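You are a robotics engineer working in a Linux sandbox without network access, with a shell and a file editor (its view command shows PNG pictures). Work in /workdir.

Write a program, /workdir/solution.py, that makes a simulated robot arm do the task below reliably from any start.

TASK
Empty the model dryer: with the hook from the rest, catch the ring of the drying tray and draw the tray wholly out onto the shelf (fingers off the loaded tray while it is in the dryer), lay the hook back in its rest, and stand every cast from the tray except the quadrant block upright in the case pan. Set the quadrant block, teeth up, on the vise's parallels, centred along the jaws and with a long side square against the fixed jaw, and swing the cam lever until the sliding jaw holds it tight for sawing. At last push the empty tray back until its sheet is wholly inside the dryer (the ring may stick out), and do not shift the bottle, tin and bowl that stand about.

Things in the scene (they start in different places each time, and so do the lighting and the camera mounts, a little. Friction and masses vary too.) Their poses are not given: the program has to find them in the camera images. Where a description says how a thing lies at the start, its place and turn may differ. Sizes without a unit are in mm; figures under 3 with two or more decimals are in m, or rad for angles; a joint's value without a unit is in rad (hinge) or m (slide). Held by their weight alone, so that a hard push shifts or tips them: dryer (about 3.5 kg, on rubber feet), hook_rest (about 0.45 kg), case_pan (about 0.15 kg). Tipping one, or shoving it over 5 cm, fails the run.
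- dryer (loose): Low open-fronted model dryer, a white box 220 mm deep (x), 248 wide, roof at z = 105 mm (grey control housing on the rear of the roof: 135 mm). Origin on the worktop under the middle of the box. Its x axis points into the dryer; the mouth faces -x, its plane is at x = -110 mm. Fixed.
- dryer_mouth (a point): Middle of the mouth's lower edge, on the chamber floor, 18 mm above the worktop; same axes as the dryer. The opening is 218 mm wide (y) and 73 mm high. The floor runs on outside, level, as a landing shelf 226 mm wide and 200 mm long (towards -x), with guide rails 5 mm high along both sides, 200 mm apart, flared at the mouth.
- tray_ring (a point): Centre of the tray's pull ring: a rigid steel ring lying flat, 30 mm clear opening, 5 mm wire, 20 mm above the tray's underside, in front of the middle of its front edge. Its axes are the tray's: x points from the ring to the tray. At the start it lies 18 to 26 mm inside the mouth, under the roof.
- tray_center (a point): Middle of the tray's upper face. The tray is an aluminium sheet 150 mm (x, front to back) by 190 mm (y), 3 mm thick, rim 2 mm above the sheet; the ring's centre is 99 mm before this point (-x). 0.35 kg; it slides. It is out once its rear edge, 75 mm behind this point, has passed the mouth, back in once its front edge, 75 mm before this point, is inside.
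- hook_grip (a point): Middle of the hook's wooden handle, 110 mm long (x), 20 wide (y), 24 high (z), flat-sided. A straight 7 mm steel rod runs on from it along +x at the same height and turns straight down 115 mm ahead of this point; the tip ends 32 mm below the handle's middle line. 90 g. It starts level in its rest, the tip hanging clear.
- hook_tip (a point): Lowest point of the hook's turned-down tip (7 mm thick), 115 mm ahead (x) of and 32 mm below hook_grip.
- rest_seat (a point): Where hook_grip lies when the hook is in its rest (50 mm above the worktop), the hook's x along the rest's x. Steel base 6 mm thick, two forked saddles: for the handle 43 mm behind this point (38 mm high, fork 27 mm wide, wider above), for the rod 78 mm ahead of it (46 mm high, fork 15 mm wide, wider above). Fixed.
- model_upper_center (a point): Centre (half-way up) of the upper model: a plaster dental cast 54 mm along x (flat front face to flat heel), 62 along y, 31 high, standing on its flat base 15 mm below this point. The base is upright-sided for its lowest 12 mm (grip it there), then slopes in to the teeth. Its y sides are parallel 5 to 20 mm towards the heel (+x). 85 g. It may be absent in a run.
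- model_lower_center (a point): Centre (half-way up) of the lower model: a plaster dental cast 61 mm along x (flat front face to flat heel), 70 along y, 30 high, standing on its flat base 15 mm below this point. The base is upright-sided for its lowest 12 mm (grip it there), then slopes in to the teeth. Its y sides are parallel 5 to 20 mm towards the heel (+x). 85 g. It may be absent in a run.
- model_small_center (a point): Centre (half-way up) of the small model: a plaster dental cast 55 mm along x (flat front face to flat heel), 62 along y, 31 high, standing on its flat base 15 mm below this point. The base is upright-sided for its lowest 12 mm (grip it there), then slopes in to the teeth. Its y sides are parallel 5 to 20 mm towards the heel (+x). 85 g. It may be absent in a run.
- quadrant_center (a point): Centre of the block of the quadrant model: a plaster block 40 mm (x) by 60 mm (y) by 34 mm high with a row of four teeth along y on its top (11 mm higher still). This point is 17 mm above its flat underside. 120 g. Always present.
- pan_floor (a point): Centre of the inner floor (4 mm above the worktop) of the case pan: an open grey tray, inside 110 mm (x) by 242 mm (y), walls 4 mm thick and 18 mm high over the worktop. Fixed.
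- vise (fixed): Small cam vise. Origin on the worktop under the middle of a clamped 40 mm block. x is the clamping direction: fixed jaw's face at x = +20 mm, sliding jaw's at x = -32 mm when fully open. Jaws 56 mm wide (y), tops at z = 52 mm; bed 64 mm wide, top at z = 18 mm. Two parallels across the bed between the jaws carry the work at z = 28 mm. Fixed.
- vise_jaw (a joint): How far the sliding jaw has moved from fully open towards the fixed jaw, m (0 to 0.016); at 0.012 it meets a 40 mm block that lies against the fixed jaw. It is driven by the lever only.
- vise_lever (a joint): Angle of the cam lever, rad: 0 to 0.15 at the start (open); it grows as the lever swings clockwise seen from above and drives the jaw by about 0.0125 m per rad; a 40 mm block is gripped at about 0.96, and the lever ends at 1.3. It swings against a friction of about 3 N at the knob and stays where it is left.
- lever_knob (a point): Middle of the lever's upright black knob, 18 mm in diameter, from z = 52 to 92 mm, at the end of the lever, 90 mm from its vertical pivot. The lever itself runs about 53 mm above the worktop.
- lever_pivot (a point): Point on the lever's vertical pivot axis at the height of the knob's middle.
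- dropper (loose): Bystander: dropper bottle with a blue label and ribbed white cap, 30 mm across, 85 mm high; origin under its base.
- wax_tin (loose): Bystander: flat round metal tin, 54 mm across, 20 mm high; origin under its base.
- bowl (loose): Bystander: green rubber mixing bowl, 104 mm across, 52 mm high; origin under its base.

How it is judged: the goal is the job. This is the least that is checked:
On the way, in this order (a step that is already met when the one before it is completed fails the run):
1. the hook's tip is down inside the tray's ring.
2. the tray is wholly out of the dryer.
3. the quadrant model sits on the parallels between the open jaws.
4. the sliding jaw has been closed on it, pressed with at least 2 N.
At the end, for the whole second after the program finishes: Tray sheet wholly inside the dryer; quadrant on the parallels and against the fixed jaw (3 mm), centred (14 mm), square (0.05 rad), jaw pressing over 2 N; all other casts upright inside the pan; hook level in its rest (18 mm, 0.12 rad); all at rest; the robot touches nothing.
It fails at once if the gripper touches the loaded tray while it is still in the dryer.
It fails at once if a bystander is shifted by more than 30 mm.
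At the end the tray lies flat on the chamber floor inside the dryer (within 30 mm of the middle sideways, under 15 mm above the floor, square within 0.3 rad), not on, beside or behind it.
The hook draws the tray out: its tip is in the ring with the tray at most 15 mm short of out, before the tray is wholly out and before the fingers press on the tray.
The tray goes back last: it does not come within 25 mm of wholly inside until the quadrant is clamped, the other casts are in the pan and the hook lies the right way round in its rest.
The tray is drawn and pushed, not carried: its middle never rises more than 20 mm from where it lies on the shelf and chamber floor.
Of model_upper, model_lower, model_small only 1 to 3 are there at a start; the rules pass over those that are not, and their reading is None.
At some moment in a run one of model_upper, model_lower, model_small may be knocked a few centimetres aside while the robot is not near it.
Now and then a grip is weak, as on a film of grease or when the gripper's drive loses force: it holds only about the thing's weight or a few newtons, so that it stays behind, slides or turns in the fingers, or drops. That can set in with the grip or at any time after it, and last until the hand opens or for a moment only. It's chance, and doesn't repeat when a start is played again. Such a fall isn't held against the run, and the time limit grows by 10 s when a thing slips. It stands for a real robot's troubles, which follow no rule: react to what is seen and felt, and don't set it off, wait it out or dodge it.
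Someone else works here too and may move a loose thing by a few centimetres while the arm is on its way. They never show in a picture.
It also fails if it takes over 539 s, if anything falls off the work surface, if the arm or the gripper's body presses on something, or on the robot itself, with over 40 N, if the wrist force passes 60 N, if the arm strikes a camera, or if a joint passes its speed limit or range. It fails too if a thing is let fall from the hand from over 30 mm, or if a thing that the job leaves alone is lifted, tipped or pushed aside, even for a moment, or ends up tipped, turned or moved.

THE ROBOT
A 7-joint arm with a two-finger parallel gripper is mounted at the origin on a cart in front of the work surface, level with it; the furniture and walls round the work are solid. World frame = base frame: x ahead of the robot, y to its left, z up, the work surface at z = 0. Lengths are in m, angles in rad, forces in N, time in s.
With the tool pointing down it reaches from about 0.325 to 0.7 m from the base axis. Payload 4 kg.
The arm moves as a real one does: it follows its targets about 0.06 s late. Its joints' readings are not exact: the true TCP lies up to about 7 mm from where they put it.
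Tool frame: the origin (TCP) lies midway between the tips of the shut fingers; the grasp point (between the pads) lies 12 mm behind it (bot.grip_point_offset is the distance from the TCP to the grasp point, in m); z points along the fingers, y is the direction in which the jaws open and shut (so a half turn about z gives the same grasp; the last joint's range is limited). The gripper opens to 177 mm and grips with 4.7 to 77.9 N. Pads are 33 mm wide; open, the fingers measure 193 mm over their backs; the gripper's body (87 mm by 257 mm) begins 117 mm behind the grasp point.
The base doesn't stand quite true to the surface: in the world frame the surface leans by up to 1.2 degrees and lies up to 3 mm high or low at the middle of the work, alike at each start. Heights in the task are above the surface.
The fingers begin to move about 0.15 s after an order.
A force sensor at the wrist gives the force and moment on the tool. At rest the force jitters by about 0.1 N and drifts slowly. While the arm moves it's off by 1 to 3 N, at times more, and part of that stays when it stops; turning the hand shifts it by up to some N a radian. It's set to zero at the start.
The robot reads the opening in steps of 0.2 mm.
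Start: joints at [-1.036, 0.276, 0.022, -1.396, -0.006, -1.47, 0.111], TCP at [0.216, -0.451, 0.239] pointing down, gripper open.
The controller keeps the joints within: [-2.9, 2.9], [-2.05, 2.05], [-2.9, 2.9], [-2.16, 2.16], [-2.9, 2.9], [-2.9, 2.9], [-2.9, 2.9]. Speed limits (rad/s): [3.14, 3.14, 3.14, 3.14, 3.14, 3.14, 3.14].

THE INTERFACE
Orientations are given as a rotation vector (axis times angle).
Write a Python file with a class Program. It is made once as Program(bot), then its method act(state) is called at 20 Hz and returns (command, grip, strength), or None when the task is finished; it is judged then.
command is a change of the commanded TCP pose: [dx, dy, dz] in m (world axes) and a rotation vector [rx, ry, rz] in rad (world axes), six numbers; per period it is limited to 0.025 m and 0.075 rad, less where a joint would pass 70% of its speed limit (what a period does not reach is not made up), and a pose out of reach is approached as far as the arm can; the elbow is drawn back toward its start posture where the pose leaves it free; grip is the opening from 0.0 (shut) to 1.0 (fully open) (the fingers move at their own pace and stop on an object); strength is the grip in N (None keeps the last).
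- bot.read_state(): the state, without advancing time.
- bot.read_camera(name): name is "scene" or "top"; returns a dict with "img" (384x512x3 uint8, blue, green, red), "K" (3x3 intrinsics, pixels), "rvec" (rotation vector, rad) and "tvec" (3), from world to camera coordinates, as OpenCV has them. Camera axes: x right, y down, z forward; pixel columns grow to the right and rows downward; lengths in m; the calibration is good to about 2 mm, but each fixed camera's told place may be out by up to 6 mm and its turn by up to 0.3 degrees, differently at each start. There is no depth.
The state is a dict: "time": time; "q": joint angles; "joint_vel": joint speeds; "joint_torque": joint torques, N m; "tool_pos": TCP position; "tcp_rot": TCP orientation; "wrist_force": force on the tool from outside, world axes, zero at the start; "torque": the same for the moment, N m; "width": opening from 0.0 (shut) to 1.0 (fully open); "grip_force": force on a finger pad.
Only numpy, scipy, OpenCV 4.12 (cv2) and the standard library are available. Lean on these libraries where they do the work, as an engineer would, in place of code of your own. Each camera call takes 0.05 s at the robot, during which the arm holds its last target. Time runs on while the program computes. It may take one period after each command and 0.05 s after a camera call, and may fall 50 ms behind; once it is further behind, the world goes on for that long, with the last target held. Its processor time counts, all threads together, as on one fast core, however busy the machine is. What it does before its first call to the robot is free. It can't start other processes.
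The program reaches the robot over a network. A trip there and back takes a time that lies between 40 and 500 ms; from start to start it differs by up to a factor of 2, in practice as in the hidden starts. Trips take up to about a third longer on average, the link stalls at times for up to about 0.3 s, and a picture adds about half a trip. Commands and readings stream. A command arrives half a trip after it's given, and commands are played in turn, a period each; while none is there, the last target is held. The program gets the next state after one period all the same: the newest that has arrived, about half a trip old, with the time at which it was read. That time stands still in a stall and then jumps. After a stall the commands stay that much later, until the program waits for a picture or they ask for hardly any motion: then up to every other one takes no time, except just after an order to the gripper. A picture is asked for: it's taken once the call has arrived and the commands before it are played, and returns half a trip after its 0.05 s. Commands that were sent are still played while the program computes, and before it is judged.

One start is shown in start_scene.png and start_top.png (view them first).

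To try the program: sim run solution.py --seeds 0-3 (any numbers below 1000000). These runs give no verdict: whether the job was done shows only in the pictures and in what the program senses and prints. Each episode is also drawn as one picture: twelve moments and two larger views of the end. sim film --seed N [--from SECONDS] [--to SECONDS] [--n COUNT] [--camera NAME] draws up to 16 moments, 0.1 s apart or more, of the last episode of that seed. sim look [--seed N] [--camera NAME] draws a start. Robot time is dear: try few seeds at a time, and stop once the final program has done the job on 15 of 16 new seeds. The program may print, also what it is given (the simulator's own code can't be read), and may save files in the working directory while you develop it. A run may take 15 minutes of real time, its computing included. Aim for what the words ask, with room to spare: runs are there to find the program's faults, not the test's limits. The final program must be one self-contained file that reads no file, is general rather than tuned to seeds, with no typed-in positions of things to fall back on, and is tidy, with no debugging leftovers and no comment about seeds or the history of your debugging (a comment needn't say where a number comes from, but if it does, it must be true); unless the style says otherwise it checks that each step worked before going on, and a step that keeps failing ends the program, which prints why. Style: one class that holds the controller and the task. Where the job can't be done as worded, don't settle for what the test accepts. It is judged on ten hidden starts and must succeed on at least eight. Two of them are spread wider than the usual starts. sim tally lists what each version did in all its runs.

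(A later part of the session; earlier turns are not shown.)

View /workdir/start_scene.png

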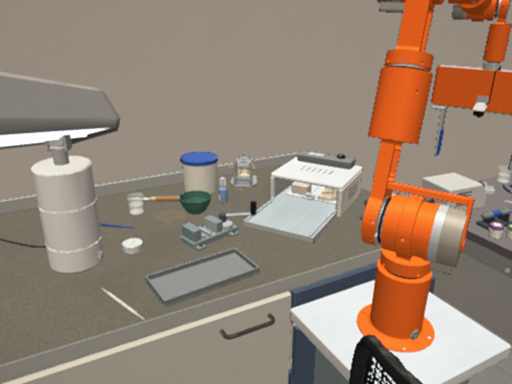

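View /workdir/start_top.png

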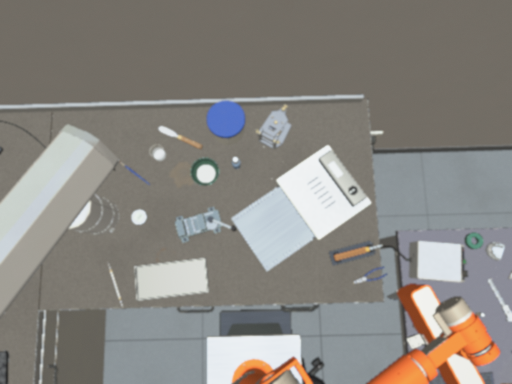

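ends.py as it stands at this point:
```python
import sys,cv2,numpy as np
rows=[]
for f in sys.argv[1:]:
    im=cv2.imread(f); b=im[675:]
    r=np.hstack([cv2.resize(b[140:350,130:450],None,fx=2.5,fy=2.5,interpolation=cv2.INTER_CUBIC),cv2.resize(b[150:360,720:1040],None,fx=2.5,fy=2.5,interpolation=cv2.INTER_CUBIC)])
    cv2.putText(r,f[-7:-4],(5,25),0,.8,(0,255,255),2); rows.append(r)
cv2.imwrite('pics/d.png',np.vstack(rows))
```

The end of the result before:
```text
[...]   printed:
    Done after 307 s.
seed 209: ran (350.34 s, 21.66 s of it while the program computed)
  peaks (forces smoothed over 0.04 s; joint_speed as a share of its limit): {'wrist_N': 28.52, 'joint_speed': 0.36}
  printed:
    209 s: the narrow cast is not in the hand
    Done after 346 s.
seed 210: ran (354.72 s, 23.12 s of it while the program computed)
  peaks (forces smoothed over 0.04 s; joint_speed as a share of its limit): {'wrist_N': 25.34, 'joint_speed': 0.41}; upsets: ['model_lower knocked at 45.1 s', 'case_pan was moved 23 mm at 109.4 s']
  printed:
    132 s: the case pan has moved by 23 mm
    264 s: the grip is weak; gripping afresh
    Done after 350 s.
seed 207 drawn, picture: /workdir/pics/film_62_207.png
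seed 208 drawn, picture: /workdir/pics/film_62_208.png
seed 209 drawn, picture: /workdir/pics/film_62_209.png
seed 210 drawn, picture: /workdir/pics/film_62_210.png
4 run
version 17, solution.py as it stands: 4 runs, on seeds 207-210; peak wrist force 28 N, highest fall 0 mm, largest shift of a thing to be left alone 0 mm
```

```bash
cd /workdir && python3 ends.py pics/film_62_2*.png
```

View /workdir/pics/d.png

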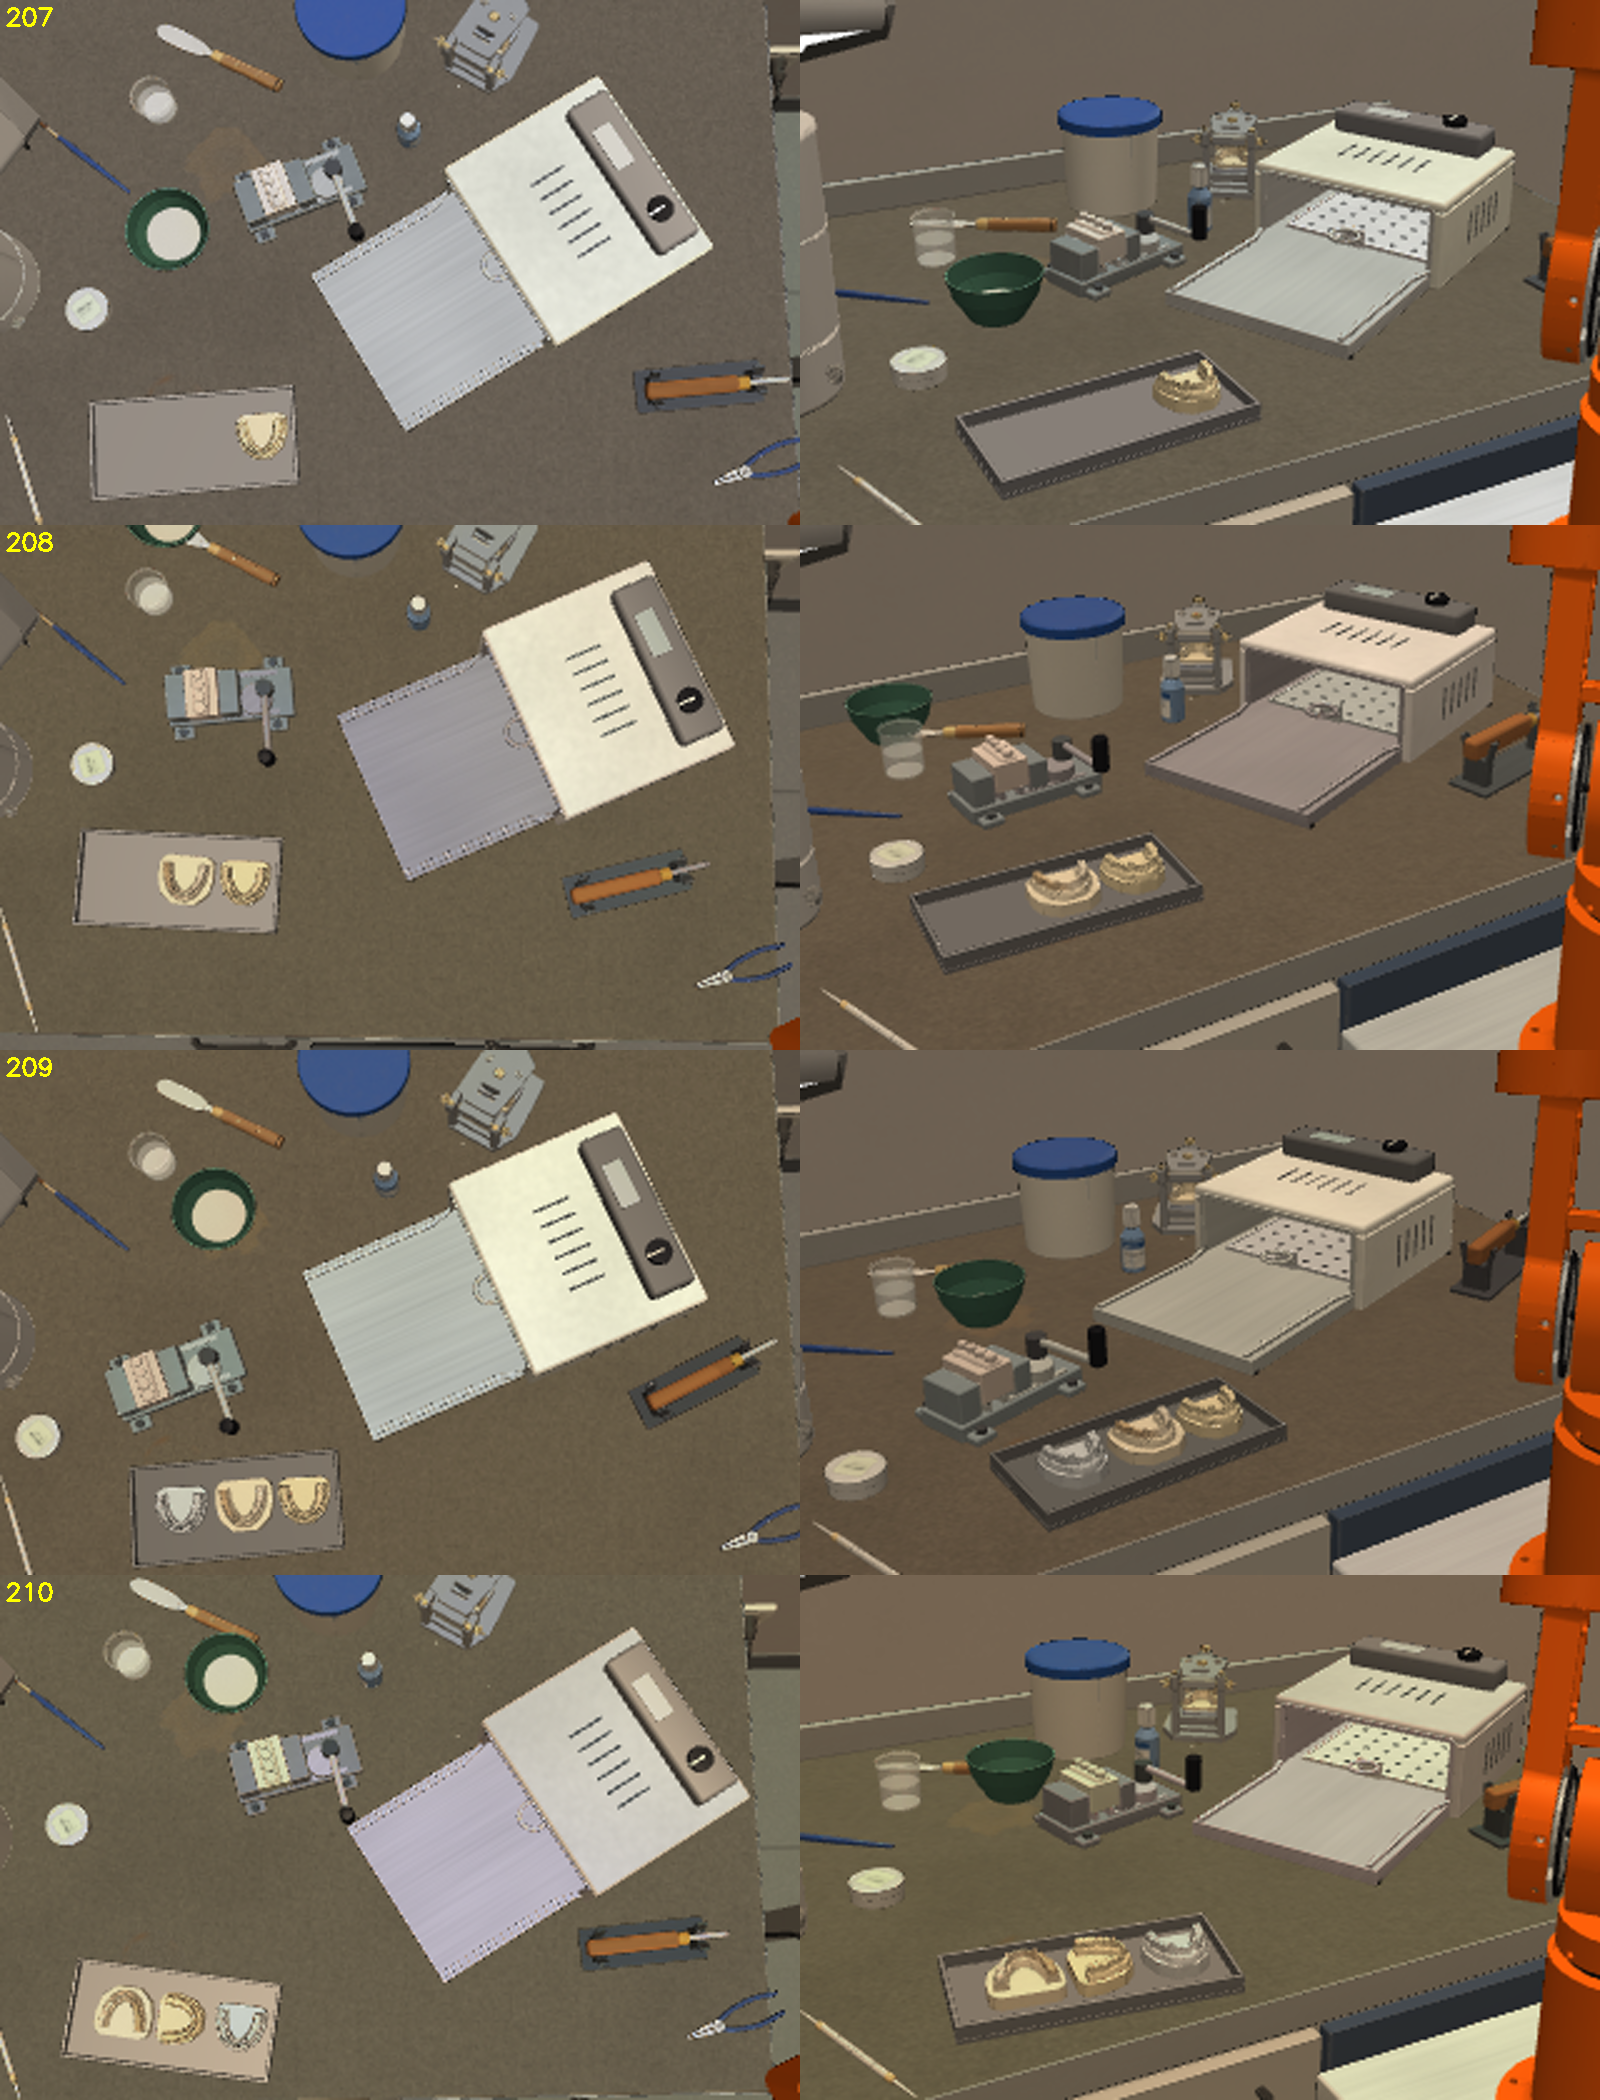

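```bash
cd /workdir && md5sum solution.py; sim run solution.py --seeds 211-214 | tee final4.txt; sim tally | tail -1; python3 ends.py $(grep -o '/workdir/pics/film[^ ]*png' final4.txt)
```

```text
026195372fcbd5cbf42baae155961b8e  solution.py
seed 211: ran (274.13 s, 14.97 s of it while the program computed)
  peaks (forces smoothed over 0.04 s; joint_speed as a share of its limit): {'wrist_N': 24.83, 'joint_speed': 0.34}; upsets: ['model_upper knocked at 21.6 s', 'case_pan was moved 22 mm at 35.8 s']
  printed:
    Done after 269 s.
seed 212: ran (303.51 s, 25.48 s of it while the program computed)
  peaks (forces smoothed over 0.04 s; joint_speed as a share of its limit): {'wrist_N': 21.28, 'joint_speed': 0.37}
  printed:
    Done after 300 s.
seed 213: ran (302.09 s, 22.8 s of it while the program computed)
  peaks (forces smoothed over 0.04 s; joint_speed as a share of its limit): {'wrist_N': 21.9, 'joint_speed': 0.36}
  printed:
    Done after 298 s.
seed 214: ran (277.76 s, 14.28 s of it while the program computed)
  peaks (forces smoothed over 0.04 s; joint_speed as a share of its limit): {'wrist_N': 23.51, 'joint_speed': 0.42}; upsets: ['model_lower knocked at 27.5 s', 'case_pan was moved 24 mm at 34.6 s']
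  printed:
    149 s: the grip is weak; gripping afresh
    152 s: the grip is weak; gripping afresh
    Done after 273 s.
seed 211 drawn, picture: /workdir/pics/film_66_211.png
seed 212 drawn, picture: /workdir/pics/film_66_212.png
seed 213 drawn, picture: /workdir/pics/film_66_213.png
seed 214 drawn, picture: /workdir/pics/film_66_214.png
4 run
version 17, solution.py as it stands: 8 runs, on seeds 207-214; peak wrist force 28 N, highest fall 0 mm, largest shift of a thing to be left alone 0 mm
```

Call bash:
```json
{"restart": true}
```

```bash
cd /workdir && md5sum solution.py && wc -l solution.py && grep -c '^class ' solution.py; grep -niE 'seed|debug|pickle|open\(|todo:' solution.py; stat -c '%w | %y %n' final2.txt final3.txt final4.txt; sim tally | tail -1; python3 ends.py pics/film_66_21[1-4].png
```

View /workdir/pics/d.png

```text
026195372fcbd5cbf42baae155961b8e  solution.py
1406 solution.py
1
1344:            elif todo:
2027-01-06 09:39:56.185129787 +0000 | 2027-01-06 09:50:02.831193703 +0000 final2.txt
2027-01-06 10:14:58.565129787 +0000 | 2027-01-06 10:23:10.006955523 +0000 final3.txt
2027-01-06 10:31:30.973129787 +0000 | 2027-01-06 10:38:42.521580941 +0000 final4.txt
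version 17, solution.py as it stands: 8 runs, on seeds 207-214; peak wrist force 28 N, highest fall 0 mm, largest shift of a thing to be left alone 0 mm
```

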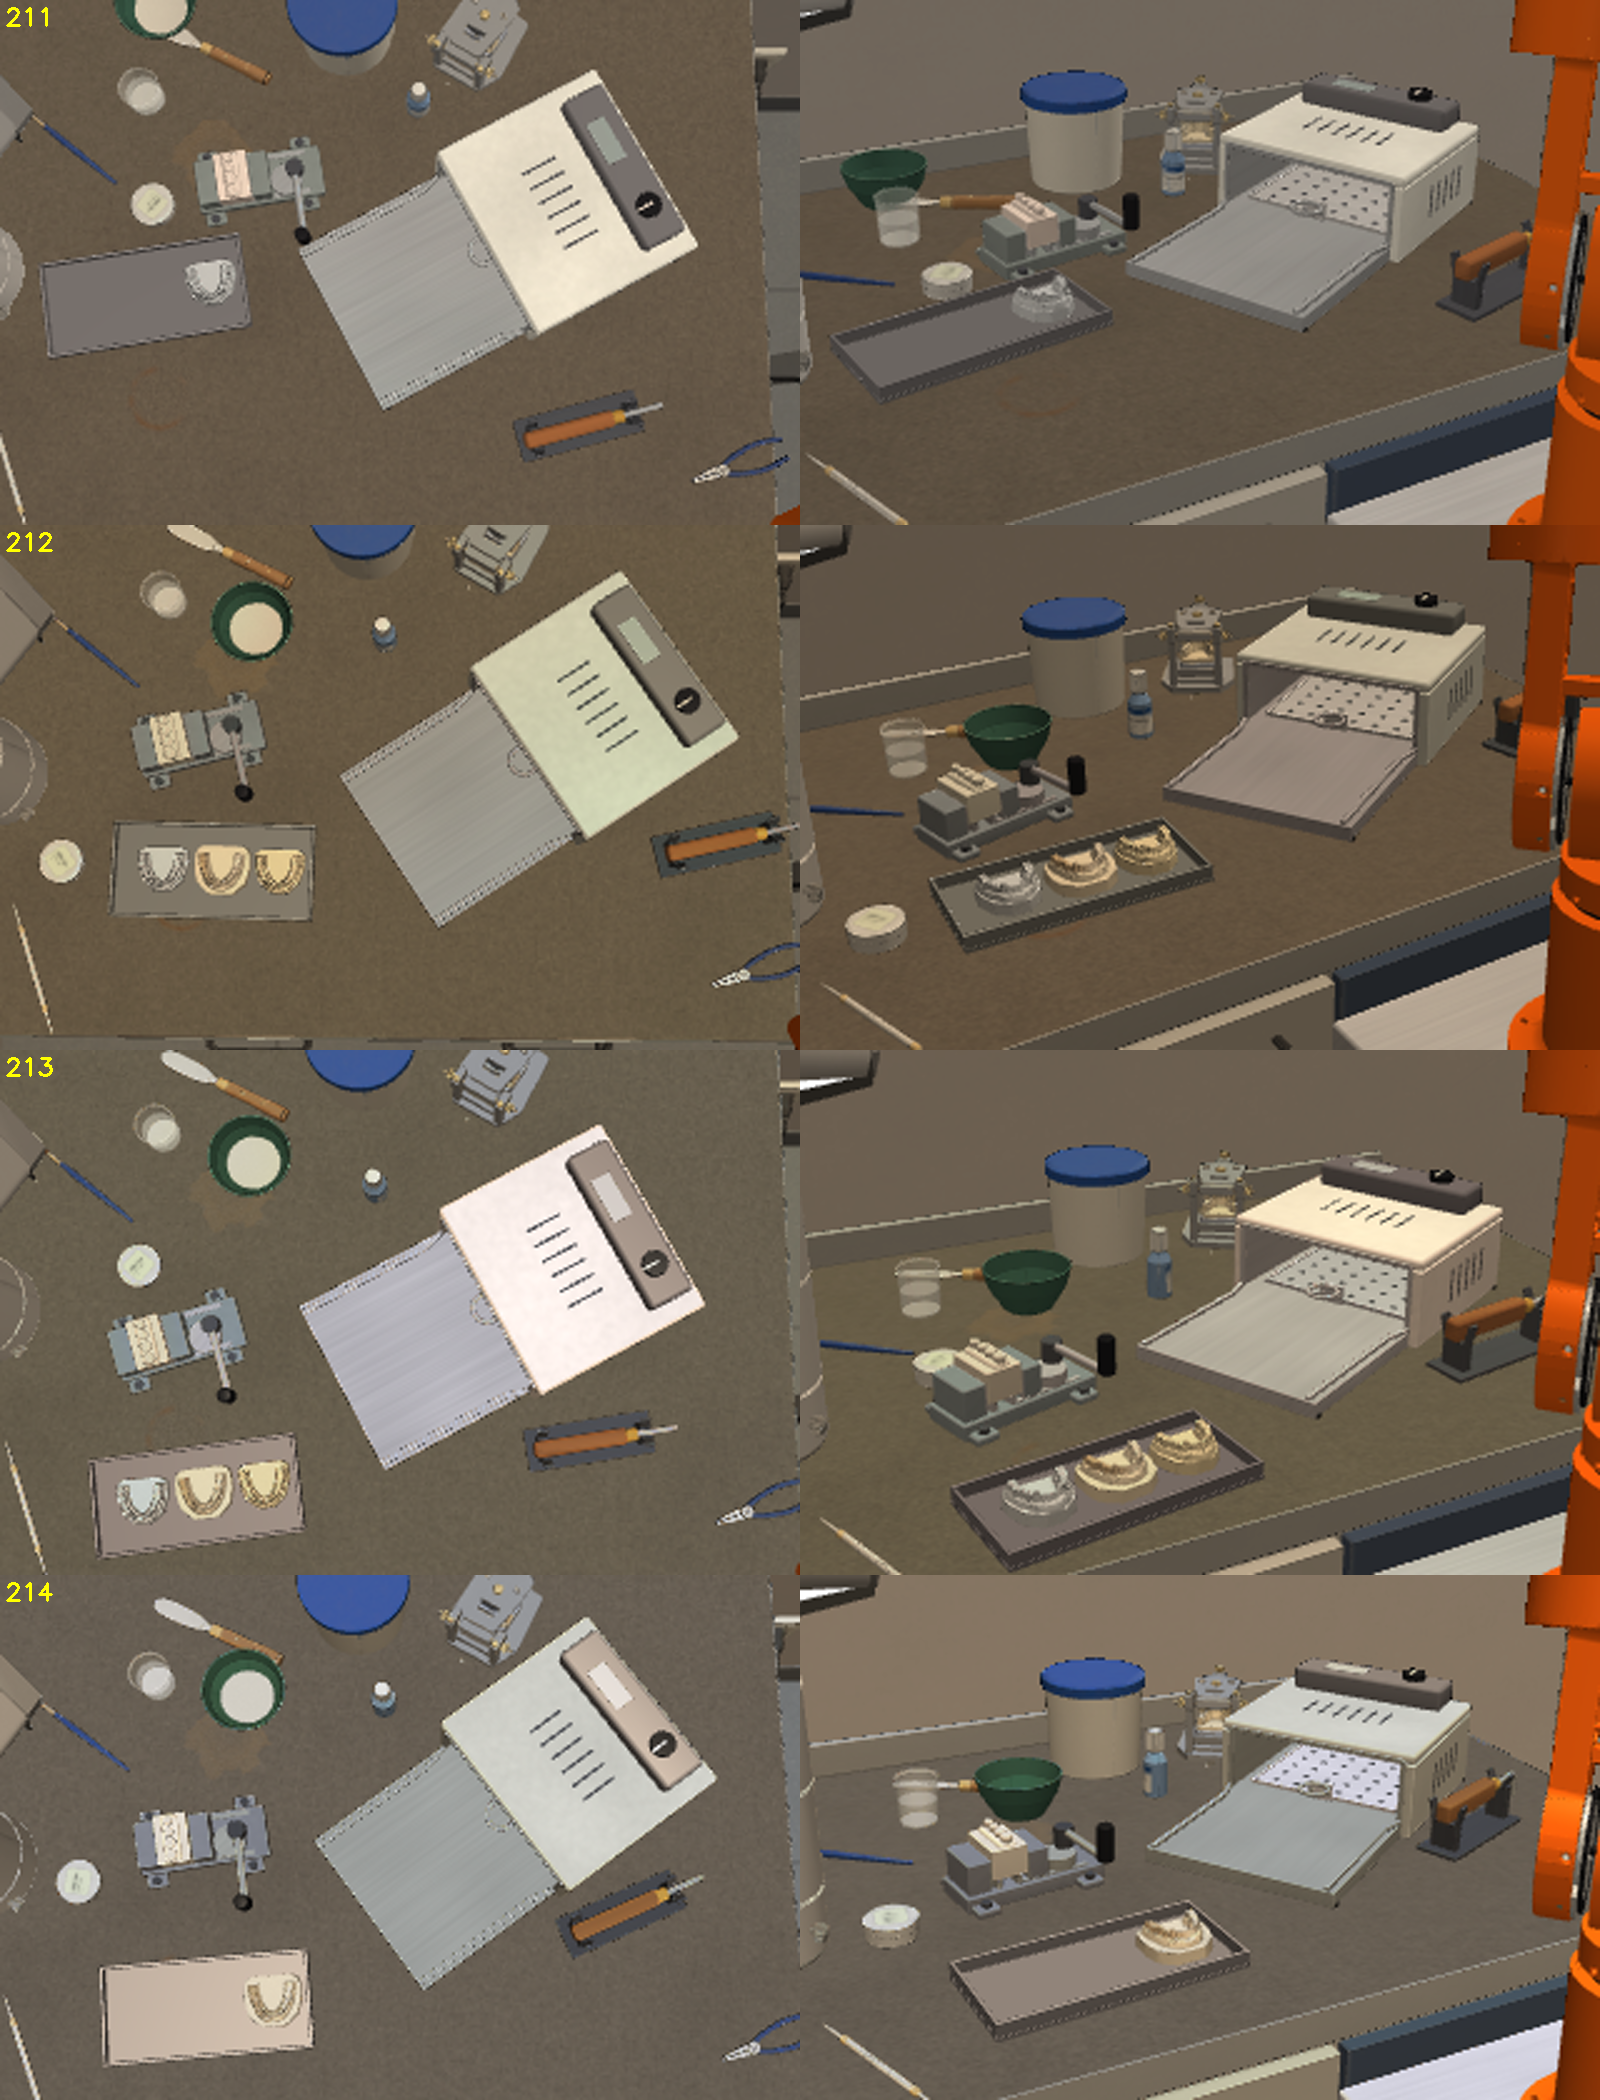

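```bash
cd /workdir && timeout 600 sim run solution.py --seeds 215-218 | tee final5.txt; timeout 20 sim tally | tail -1; python3 ends.py $(grep -o '/workdir/pics/film[^ ]*png' final5.txt)
```

View /workdir/pics/d.png

```text
seed 215: ran (284.05 s, 19.93 s of it while the program computed)
  peaks (forces smoothed over 0.04 s; joint_speed as a share of its limit): {'wrist_N': 25.07, 'joint_speed': 0.42}; upsets: ['case_pan was moved 25 mm at 33.0 s', 'model_upper knocked at 59.1 s']
  printed:
    Done after 280 s.
version 17, solution.py as it stands: 10 runs, on seeds 207-215,218; peak wrist force 28 N, highest fall 0 mm, largest shift of a thing to be left alone 0 mm
Traceback (most recent call last):
  File "/workdir/ends.py", line 7, in <module>
    cv2.imwrite('pics/d.png',np.vstack(rows))
                             ~~~~~~~~~^^^^^^
ValueError: need at least one array to concatenate
```

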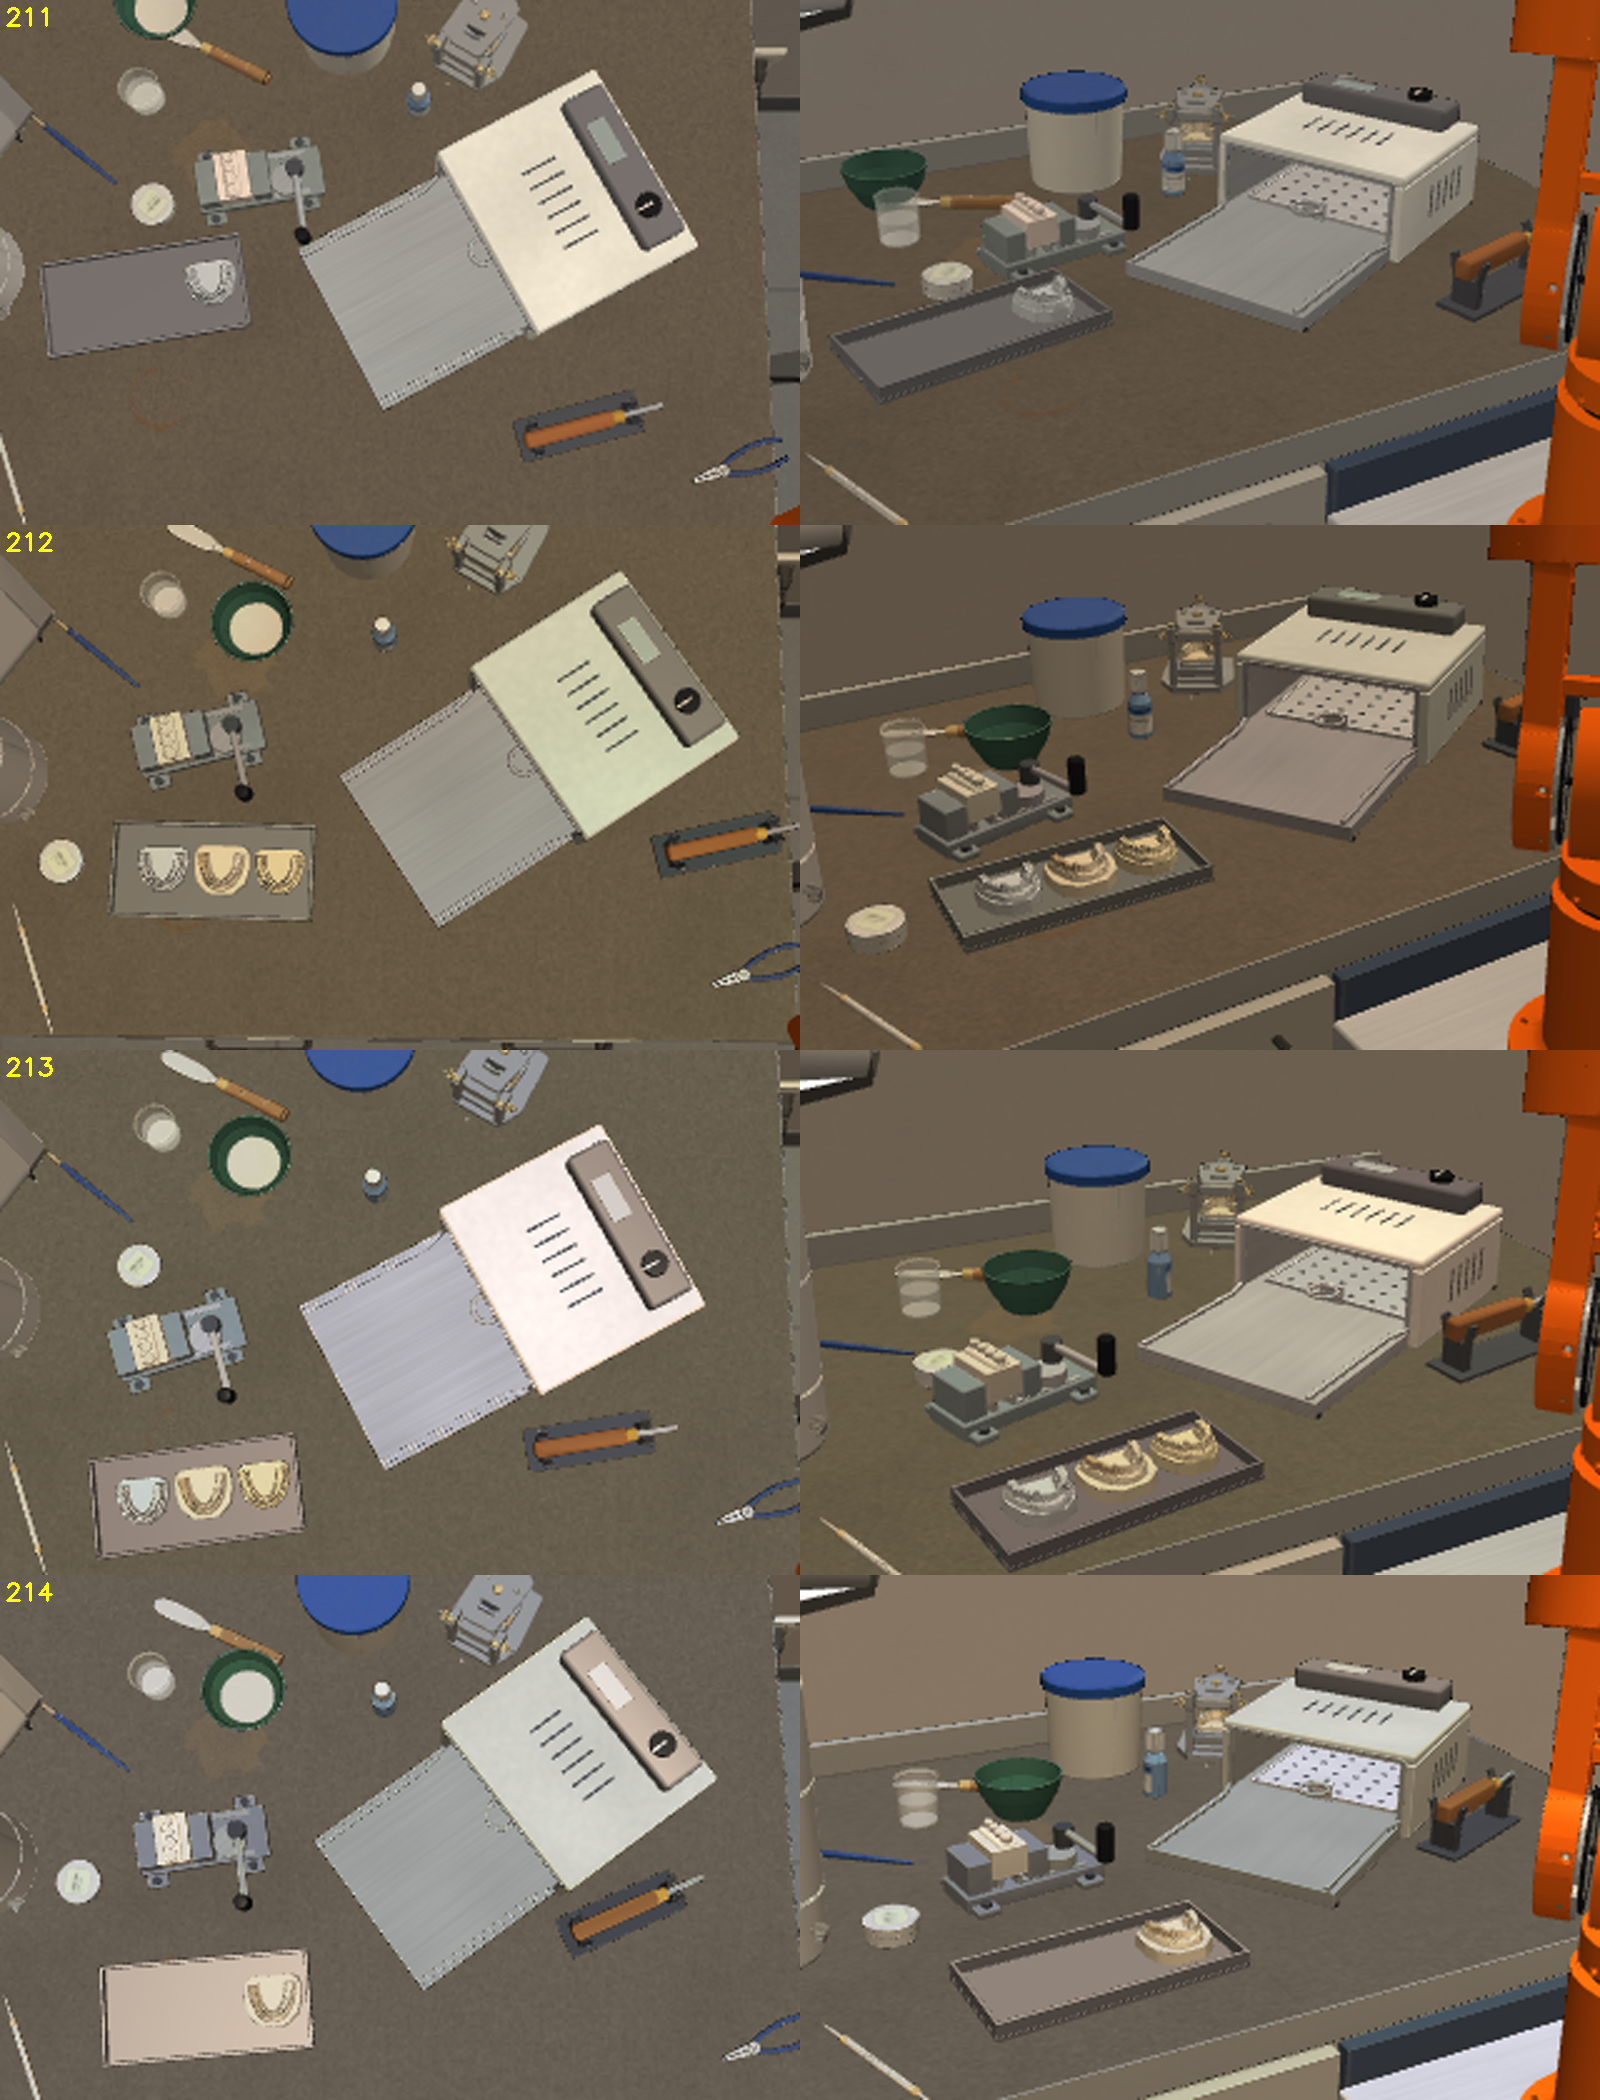

